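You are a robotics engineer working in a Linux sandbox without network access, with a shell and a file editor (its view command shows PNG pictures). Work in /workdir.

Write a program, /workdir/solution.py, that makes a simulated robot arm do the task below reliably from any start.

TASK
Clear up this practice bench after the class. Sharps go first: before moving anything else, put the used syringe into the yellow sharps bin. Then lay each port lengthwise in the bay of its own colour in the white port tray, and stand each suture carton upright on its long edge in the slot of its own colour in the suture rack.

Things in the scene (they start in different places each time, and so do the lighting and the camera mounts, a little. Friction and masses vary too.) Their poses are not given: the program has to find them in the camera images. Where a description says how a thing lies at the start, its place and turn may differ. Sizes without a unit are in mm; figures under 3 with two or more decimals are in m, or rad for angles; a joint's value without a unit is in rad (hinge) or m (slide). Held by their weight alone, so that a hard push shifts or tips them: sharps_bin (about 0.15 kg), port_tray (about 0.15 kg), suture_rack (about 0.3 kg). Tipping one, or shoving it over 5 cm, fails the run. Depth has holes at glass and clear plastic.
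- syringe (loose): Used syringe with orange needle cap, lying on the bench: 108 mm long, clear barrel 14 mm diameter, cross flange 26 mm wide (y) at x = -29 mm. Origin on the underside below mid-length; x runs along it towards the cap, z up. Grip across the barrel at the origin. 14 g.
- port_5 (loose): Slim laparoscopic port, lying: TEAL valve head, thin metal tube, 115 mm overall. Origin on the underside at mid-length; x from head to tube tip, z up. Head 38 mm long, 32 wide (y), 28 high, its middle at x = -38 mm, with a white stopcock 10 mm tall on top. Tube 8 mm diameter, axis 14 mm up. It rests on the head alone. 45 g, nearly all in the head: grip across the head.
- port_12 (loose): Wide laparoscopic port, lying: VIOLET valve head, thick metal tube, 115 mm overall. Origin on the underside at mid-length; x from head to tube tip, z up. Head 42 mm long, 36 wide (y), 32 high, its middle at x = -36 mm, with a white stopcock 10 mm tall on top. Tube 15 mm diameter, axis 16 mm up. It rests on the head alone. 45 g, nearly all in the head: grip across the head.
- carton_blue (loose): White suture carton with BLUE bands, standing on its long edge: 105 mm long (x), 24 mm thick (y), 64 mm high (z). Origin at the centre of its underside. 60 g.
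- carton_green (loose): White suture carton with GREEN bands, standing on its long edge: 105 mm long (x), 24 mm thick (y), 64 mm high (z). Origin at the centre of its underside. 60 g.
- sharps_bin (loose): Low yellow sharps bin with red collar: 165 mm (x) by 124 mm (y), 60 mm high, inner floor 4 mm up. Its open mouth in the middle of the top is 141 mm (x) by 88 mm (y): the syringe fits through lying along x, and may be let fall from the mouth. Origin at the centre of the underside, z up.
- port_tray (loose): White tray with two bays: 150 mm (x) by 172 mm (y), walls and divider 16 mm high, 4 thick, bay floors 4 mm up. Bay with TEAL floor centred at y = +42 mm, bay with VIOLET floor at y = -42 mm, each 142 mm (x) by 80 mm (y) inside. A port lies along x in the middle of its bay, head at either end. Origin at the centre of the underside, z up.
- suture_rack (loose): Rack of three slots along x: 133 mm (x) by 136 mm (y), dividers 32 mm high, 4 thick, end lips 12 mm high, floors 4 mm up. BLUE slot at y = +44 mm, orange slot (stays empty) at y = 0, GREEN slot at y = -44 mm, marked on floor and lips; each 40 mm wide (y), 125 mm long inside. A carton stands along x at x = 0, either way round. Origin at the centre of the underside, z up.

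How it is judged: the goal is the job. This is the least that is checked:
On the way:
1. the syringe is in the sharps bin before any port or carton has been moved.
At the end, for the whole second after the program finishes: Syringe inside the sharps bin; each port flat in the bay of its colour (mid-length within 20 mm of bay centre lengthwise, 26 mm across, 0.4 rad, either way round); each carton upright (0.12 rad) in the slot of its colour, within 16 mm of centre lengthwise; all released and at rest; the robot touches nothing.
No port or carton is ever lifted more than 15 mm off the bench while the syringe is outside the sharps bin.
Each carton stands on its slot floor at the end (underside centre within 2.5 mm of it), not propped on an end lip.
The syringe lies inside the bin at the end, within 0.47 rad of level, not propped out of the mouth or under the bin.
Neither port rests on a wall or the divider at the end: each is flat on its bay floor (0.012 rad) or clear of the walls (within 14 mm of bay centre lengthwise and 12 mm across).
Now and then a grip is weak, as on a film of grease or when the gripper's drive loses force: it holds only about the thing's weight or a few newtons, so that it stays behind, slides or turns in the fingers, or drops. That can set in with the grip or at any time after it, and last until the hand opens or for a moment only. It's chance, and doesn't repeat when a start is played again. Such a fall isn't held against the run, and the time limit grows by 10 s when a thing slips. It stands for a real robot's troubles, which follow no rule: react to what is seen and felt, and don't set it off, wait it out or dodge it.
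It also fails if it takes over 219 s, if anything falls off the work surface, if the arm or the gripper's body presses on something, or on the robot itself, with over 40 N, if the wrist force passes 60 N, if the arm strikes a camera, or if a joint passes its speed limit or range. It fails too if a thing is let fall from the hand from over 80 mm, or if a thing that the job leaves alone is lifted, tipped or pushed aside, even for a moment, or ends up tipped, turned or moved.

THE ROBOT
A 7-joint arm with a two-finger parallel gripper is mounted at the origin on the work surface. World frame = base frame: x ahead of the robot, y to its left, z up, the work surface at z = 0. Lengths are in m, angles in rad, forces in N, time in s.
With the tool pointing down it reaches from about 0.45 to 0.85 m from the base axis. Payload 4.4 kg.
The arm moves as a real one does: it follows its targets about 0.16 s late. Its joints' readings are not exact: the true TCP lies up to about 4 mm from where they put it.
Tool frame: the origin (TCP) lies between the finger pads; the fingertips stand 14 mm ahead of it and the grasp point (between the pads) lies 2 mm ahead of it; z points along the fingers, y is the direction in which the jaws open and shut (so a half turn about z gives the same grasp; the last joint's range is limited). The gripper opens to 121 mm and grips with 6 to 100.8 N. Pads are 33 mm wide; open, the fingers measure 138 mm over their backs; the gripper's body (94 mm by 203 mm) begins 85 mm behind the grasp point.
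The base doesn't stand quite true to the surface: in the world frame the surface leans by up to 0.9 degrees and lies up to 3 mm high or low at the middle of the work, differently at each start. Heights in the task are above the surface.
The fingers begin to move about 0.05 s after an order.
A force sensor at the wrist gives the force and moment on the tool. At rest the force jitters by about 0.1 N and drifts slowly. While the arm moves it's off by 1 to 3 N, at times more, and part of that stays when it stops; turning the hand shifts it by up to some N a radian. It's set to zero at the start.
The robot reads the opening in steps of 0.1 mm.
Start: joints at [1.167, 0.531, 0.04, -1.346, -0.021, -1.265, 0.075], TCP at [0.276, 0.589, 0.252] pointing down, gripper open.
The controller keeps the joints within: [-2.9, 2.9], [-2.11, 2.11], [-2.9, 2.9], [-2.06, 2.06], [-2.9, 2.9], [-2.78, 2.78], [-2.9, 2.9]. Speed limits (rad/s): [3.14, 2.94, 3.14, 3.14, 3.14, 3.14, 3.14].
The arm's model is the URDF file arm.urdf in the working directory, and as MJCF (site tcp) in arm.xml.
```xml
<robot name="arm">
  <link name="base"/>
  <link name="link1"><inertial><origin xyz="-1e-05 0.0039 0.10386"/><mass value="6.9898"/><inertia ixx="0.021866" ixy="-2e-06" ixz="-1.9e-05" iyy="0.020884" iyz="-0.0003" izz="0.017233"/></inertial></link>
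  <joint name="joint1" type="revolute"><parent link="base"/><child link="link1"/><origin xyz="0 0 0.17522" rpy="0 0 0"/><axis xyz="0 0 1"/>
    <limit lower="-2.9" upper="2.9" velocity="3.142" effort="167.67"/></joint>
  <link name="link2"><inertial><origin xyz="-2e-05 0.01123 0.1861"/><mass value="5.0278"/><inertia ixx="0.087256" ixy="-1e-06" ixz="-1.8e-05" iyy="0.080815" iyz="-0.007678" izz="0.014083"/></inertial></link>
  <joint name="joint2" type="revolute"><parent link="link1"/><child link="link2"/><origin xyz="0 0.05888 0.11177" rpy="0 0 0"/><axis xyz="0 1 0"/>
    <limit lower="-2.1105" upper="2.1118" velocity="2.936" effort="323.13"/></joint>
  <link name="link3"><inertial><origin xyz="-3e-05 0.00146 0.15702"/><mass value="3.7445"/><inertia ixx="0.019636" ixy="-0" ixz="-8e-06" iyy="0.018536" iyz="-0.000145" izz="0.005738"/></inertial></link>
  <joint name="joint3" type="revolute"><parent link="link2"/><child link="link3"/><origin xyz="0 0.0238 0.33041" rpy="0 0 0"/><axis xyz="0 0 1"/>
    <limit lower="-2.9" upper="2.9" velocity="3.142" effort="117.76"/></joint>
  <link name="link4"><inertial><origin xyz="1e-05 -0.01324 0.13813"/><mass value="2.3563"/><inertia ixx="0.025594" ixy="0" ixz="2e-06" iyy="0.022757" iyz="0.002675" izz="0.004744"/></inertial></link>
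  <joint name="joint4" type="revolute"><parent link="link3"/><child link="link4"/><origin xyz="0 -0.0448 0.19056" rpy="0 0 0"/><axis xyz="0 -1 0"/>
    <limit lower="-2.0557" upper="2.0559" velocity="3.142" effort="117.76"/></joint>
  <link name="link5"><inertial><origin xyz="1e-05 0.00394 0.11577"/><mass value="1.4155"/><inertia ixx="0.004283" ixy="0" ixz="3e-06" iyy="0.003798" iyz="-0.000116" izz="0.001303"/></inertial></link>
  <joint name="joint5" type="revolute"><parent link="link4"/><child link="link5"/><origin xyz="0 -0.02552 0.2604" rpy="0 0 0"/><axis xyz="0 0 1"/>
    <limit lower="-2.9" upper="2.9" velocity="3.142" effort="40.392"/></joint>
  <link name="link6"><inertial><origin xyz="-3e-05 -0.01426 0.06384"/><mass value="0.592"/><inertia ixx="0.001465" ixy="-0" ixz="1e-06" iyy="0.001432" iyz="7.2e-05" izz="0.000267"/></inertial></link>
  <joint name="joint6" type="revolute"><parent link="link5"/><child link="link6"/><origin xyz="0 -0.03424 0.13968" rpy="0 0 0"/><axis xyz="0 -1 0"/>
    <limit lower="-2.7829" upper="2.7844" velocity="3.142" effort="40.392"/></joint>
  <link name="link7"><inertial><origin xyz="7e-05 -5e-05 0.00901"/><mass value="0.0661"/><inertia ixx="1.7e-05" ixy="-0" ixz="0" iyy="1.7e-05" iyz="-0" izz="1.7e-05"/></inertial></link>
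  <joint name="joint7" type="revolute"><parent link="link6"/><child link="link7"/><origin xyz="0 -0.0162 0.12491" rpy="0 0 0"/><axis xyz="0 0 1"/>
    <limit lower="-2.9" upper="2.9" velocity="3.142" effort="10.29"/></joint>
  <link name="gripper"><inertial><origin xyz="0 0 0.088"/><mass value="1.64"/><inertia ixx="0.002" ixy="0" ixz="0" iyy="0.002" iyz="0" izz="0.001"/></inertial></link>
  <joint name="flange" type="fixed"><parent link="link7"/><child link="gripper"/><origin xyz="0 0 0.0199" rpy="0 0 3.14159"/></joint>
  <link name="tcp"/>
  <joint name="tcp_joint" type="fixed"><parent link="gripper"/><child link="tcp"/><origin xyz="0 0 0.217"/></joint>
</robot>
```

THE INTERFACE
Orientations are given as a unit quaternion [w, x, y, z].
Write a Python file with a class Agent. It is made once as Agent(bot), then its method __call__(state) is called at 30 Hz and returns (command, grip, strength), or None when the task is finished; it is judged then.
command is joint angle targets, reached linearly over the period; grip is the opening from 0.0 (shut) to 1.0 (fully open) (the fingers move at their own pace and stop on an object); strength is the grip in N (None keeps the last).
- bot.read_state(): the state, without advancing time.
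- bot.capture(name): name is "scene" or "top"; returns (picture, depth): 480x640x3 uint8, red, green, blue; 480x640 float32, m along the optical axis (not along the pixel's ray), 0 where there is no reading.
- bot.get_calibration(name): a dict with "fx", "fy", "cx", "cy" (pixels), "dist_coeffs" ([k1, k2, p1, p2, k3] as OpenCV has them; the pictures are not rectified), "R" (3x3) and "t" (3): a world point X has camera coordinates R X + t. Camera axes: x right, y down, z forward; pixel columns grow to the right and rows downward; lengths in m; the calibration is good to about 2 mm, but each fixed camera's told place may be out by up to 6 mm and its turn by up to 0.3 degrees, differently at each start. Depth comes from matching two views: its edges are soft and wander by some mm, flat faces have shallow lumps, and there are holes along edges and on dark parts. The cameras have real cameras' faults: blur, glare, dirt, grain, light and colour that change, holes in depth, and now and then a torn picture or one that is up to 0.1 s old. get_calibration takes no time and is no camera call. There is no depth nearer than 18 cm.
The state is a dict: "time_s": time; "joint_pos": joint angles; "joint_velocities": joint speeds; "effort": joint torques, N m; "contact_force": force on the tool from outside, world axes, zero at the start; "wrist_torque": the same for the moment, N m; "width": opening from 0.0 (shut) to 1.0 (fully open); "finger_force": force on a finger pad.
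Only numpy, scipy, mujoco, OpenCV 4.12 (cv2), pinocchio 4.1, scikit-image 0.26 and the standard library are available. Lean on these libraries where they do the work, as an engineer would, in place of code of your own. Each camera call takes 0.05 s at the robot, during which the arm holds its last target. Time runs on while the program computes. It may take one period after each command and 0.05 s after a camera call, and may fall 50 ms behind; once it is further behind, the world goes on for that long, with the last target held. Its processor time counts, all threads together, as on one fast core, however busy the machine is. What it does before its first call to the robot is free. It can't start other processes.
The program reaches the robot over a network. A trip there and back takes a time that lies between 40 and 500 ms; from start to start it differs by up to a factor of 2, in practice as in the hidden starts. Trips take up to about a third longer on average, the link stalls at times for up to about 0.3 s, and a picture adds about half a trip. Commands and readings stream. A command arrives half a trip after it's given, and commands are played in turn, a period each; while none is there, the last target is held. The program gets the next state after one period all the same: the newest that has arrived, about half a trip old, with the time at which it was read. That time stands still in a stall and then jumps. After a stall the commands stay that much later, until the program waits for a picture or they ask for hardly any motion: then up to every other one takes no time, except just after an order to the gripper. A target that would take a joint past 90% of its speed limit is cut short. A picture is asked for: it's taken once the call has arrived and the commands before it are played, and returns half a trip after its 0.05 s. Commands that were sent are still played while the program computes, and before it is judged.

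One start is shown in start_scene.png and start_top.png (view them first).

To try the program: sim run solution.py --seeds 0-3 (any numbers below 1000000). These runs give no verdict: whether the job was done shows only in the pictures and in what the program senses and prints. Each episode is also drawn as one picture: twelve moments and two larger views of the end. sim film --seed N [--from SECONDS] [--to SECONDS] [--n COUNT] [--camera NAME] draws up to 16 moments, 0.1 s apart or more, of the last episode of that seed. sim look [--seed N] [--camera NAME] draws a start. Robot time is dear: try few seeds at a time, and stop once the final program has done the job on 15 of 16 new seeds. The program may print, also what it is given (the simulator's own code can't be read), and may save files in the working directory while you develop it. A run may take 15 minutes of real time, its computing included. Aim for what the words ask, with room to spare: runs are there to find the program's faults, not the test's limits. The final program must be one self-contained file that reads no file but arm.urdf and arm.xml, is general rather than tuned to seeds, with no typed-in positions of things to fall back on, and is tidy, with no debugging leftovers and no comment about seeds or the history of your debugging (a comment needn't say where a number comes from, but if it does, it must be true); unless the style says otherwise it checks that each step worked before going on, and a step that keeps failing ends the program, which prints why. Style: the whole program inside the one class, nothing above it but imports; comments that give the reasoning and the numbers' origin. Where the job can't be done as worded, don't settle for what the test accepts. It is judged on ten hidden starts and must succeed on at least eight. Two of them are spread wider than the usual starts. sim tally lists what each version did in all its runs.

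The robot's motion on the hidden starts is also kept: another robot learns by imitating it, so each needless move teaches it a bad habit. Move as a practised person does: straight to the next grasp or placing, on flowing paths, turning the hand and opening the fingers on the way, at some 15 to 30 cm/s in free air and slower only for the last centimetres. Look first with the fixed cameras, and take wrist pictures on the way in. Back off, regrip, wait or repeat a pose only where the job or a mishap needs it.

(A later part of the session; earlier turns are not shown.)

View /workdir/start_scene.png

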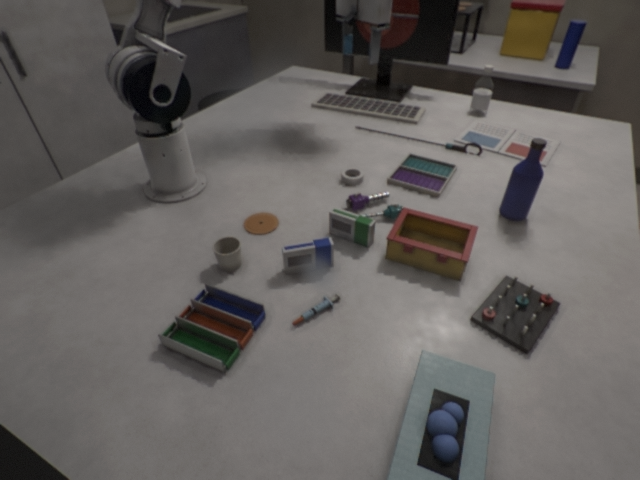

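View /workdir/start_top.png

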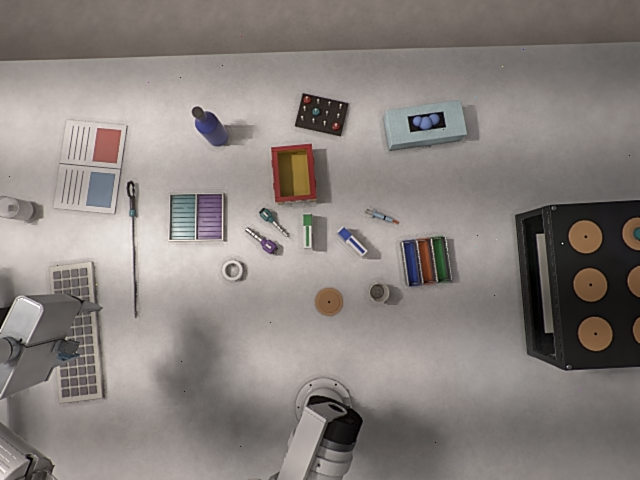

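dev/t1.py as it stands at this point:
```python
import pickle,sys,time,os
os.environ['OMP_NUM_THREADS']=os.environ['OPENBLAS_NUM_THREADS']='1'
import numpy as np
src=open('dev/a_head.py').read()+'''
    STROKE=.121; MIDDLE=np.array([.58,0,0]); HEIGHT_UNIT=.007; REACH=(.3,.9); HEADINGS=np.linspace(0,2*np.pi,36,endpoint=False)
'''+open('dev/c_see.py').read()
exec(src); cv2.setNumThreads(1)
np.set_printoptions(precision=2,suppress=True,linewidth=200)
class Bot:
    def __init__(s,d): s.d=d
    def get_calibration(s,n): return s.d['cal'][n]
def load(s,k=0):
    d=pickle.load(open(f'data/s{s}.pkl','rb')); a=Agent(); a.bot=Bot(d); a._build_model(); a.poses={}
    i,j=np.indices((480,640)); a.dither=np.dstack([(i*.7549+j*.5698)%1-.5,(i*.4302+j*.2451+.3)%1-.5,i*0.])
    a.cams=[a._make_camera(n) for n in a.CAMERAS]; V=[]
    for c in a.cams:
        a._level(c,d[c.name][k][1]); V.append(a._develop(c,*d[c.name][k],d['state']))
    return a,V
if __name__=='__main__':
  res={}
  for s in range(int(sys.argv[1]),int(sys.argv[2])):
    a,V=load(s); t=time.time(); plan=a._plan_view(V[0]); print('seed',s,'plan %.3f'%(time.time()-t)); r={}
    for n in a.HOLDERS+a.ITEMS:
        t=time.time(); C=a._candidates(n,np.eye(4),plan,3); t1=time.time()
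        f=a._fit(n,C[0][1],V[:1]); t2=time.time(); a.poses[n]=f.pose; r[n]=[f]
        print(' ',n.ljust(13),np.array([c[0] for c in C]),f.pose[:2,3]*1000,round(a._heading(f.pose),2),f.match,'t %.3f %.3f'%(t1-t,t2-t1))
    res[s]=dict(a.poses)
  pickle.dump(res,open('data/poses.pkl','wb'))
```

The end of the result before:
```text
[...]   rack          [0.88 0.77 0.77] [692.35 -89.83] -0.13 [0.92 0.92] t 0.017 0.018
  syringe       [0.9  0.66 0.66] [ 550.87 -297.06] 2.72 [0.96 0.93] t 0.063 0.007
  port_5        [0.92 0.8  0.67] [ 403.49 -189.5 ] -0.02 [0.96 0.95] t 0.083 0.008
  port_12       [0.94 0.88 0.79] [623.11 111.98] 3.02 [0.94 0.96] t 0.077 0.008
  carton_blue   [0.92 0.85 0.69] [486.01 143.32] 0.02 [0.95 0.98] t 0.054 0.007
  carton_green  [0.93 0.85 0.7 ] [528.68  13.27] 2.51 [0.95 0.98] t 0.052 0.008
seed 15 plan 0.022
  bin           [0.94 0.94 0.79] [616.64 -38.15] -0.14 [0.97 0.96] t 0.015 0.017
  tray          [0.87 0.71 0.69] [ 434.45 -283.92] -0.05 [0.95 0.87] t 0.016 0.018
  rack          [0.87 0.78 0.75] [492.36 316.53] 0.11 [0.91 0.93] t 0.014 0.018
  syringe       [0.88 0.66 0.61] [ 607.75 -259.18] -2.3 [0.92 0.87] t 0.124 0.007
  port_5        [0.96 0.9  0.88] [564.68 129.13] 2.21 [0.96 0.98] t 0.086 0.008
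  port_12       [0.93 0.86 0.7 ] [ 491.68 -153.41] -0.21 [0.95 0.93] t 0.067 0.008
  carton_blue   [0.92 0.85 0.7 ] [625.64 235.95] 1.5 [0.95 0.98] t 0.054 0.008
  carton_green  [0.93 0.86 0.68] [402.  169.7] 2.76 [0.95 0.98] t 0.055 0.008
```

```bash
cd /workdir; cat > dev/t2.py <<'E'
import sys; sys.path.insert(0,'dev')
from t1 import *
P=pickle.load(open('data/poses.pkl','rb'))
Z=dict(bin=.06,tray=.01,rack=.012,syringe=.01,port_5=.022,port_12=.025,carton_blue=.064,carton_green=.064)
acc={n:[] for n in Z}; accm={n:[] for n in Z}; E={n:[] for n in Z}; side={n:[] for n in Z}
for s in P:
    a,V=load(s); a.poses=dict(P[s]); F=[{},{}]
    for n in Z:
        F[0][n]=a._fit(n,a.poses[n],V[:1],blurs=(1.5,1,1,1,1)); F[1][n]=a._fit(n,a.poses[n],V[1:],blurs=(4,3,2,1.5,1,1,1,1))
    key=lambda n:np.array([-.037,0,0]) if 'port' in n else np.zeros(3)
    A=np.array([a._apply(F[0][n].pose,key(n))[:2] for n in Z]); B=np.array([a._apply(F[1][n].pose,key(n))[:2] for n in Z])
    D=B-A; c=A-A.mean(0); perp=np.c_[-c[:,1],c[:,0]]; th=((D-D.mean(0))*perp).sum()/(perp**2).sum(); R=D-D.mean(0)-th*perp
    print(s,D.mean(0)*1e3,'rot %.2f'%np.degrees(th),'scale %.4f'%((R*c).sum()/(c*c).sum()),np.linalg.norm(R,axis=1)*1e3,np.array([F[1][n].score for n in Z]))
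    for i,n in enumerate(Z):
        dy=a._heading(np.linalg.inv(F[0][n].pose)@F[1][n].pose)-th
        E[n].append([*(R[i]*1e3),*(F[0][n].pose[:2,:2].T@R[i]*1e3),np.degrees(dy)])
        h=.095 if n in a.HOLDERS else .07
        x,y=np.meshgrid(np.linspace(-h,h,280),np.linspace(h,-h,280)); W=a._apply(F[0][n].pose,np.dstack([x,y,x*0+Z[n]]).reshape(-1,3))
        uv=a._project(a.cams[0],W).reshape(280,280,2).astype('f4'); acc[n].append(cv2.remap(V[0].rgb,uv[...,0],uv[...,1],cv2.INTER_CUBIC))
        a._stage({n:F[0][n].pose}); eye=a.cams[0].pose[:3,3].copy(); accm[n].append(cv2.GaussianBlur(a._cast(eye,(W-eye).reshape(280,280,3))[1],(0,0),4))
for n in Z: print(n.ljust(13),'mean',np.mean(E[n],0),'sd',np.std(E[n],0))
im=np.vstack([np.hstack([np.mean(A[n],0) for n in Z]) for A in(acc,accm)])
o=np.clip(im[...,::-1]*190,0,255).astype('u1'); cv2.imwrite('pics/v.png',cv2.resize(np.vstack([o[:,:1120],o[:,1120:]]),None,fx=1.3,fy=1.3))
def at(n,x,y):
    h=95 if n in a.HOLDERS else 70; return np.mean(acc[n],0)[int(140-y/h*140),int(140+x/h*140)]
for n,x,y in(('bin',0,0),('bin',0,53),('tray',0,42),('tray',0,-42),('rack',0,44),('rack',0,0),('rack',0,-44),('syringe',42,0),('syringe',15,0),('port_5',-36,10),('port_12',-36,10),('carton_blue',32,0),('carton_green',32,0)): print(n,x,y,at(n,x,y))
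E
python dev/t2.py
```

View /workdir/pics/v.png

```text
0 [-8.04 -1.35] rot -0.01 scale -0.0040 [0.78 2.49 5.97 1.56 1.46 1.25 0.4  1.76] [0.95 0.89 0.86 0.92 0.93 0.91 0.95 0.93]
1 [ 4.07 -7.19] rot 0.11 scale 0.0027 [0.17 1.6  5.86 1.59 1.93 1.48 0.44 3.38] [0.96 0.91 0.94 0.86 0.92 0.91 0.95 0.93]
2 [-8.69  3.62] rot 0.08 scale 0.0077 [1.25 1.74 6.98 3.11 7.67 0.32 0.41 2.22] [0.95 0.9  0.89 0.83 0.66 0.87 0.9  0.9 ]
3 [-2.53  4.05] rot 0.30 scale -0.0054 [2.92 2.86 2.9  1.42 3.23 1.27 0.25 0.75] [0.95 0.96 0.87 0.85 0.82 0.94 0.95 0.95]
4 [ 0.57 -0.49] rot 0.55 scale -0.0002 [2.6  0.87 4.47 0.74 2.8  3.53 2.02 0.47] [0.96 0.93 0.92 0.93 0.92 0.93 0.96 0.96]
5 [-0.73  0.35] rot 0.21 scale 0.0027 [1.05 2.3  2.5  0.48 0.16 1.98 2.12 0.62] [0.96 0.91 0.89 0.93 0.91 0.92 0.93 0.96]
6 [2.1  3.13] rot -0.16 scale -0.0030 [1.86 2.29 4.13 2.05 2.03 1.62 3.83 0.46] [0.95 0.95 0.92 0.93 0.93 0.92 0.96 0.94]
7 [0.81 1.63] rot -0.30 scale -0.0057 [2.65 1.89 4.28 1.54 2.3  1.57 3.51 2.57] [0.96 0.95 0.94 0.95 0.94 0.94 0.98 0.97]
8 [ 7.2  -1.64] rot -0.43 scale -0.0075 [2.29 3.72 2.99 1.62 2.36 2.13 1.38 4.93] [0.97 0.95 0.81 0.95 0.93 0.92 0.97 0.91]
9 [-10.85   2.89] rot 0.06 scale 0.0109 [3.31 4.28 7.31 1.95 2.73 3.19 3.29 0.71] [0.95 0.9  0.92 0.92 0.93 0.93 0.94 0.96]
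10 [1.71 7.15] rot 0.18 scale 0.0056 [2.56 1.8  5.58 1.19 1.27 1.67 0.98 1.89] [0.92 0.91 0.92 0.95 0.93 0.92 0.97 0.91]
11 [ 4.62 -5.21] rot -0.14 scale 0.0002 [1.7  1.16 3.1  6.89 2.82 2.46 2.63 3.28] [0.96 0.96 0.92 0.99 0.91 0.92 0.97 0.95]
12 [ 1.15 -2.09] rot 0.21 scale 0.0027 [2.09 0.7  5.84 0.36 2.07 0.84 1.68 0.47] [0.96 0.94 0.88 0.85 0.94 0.94 0.96 0.96]
13 [-9.11  0.55] rot 0.20 scale 0.0005 [1.08 1.97 3.78 0.52 1.4  2.46 1.07 1.16] [0.96 0.93 0.91 0.95 0.91 0.91 0.96 0.92]
14 [-0.74 -0.31] rot 0.03 scale 0.0025 [1.75 0.61 5.58 0.95 2.54 3.   2.3  0.79] [0.96 0.95 0.94 0.93 0.95 0.94 0.97 0.95]
15 [ 4.09 -8.08] rot -0.69 scale -0.0030 [ 3.26  2.5   6.    3.74 21.91  3.71  5.09  3.11] [0.96 0.95 0.91 0.93 0.58 0.93 0.96 0.97]
bin           mean [-0.58 -0.43 -0.03  0.27 -0.15] sd [1.07 1.72 1.21 1.76 0.42]
tray          mean [-0.57  0.72 -0.61  0.72  0.02] sd [1.27 1.64 1.2  1.69 0.49]
rack          mean [3.39 0.61 3.44 0.69 0.25] sd [2.7  2.52 2.76 2.36 1.34]
syringe       mean [ 0.57 -0.29 -0.97  0.38 -0.52] sd [1.64 1.68 1.66 1.44 1.88]
port_5        mean [-0.87 -0.64 -1.6   0.76 -0.73] sd [1.76 5.81 5.13 2.92 4.59]
port_12       mean [-0.2   0.17 -0.44 -0.32  0.4 ] sd [1.53 1.61 1.27 1.76 2.43]
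carton_blue   mean [-0.92 -0.12 -0.67  0.35 -0.18] sd [1.51 1.61 1.59 1.62 1.87]
carton_green  mean [-0.82 -0.01 -0.32 -0.07 -0.29] sd [1.26 1.62 1.86 1.15 1.88]
bin 0 0 [1.   0.9  0.45]
bin 0 53 [1.   0.4  0.42]
tray 0 42 [0.34 0.59 0.62]
tray 0 -42 [0.49 0.35 0.64]
rack 0 44 [0.34 0.44 0.78]
rack 0 0 [0.89 0.53 0.36]
rack 0 -44 [0.36 0.65 0.41]
syringe 42 0 [0.86 0.54 0.41]
syringe 15 0 [0.89 1.04 1.15]
port_5 -36 10 [0.34 0.53 0.56]
port_12 -36 10 [0.52 0.37 0.67]
carton_blue 32 0 [0.36 0.47 0.9 ]
carton_green 32 0 [0.41 0.77 0.47]
```

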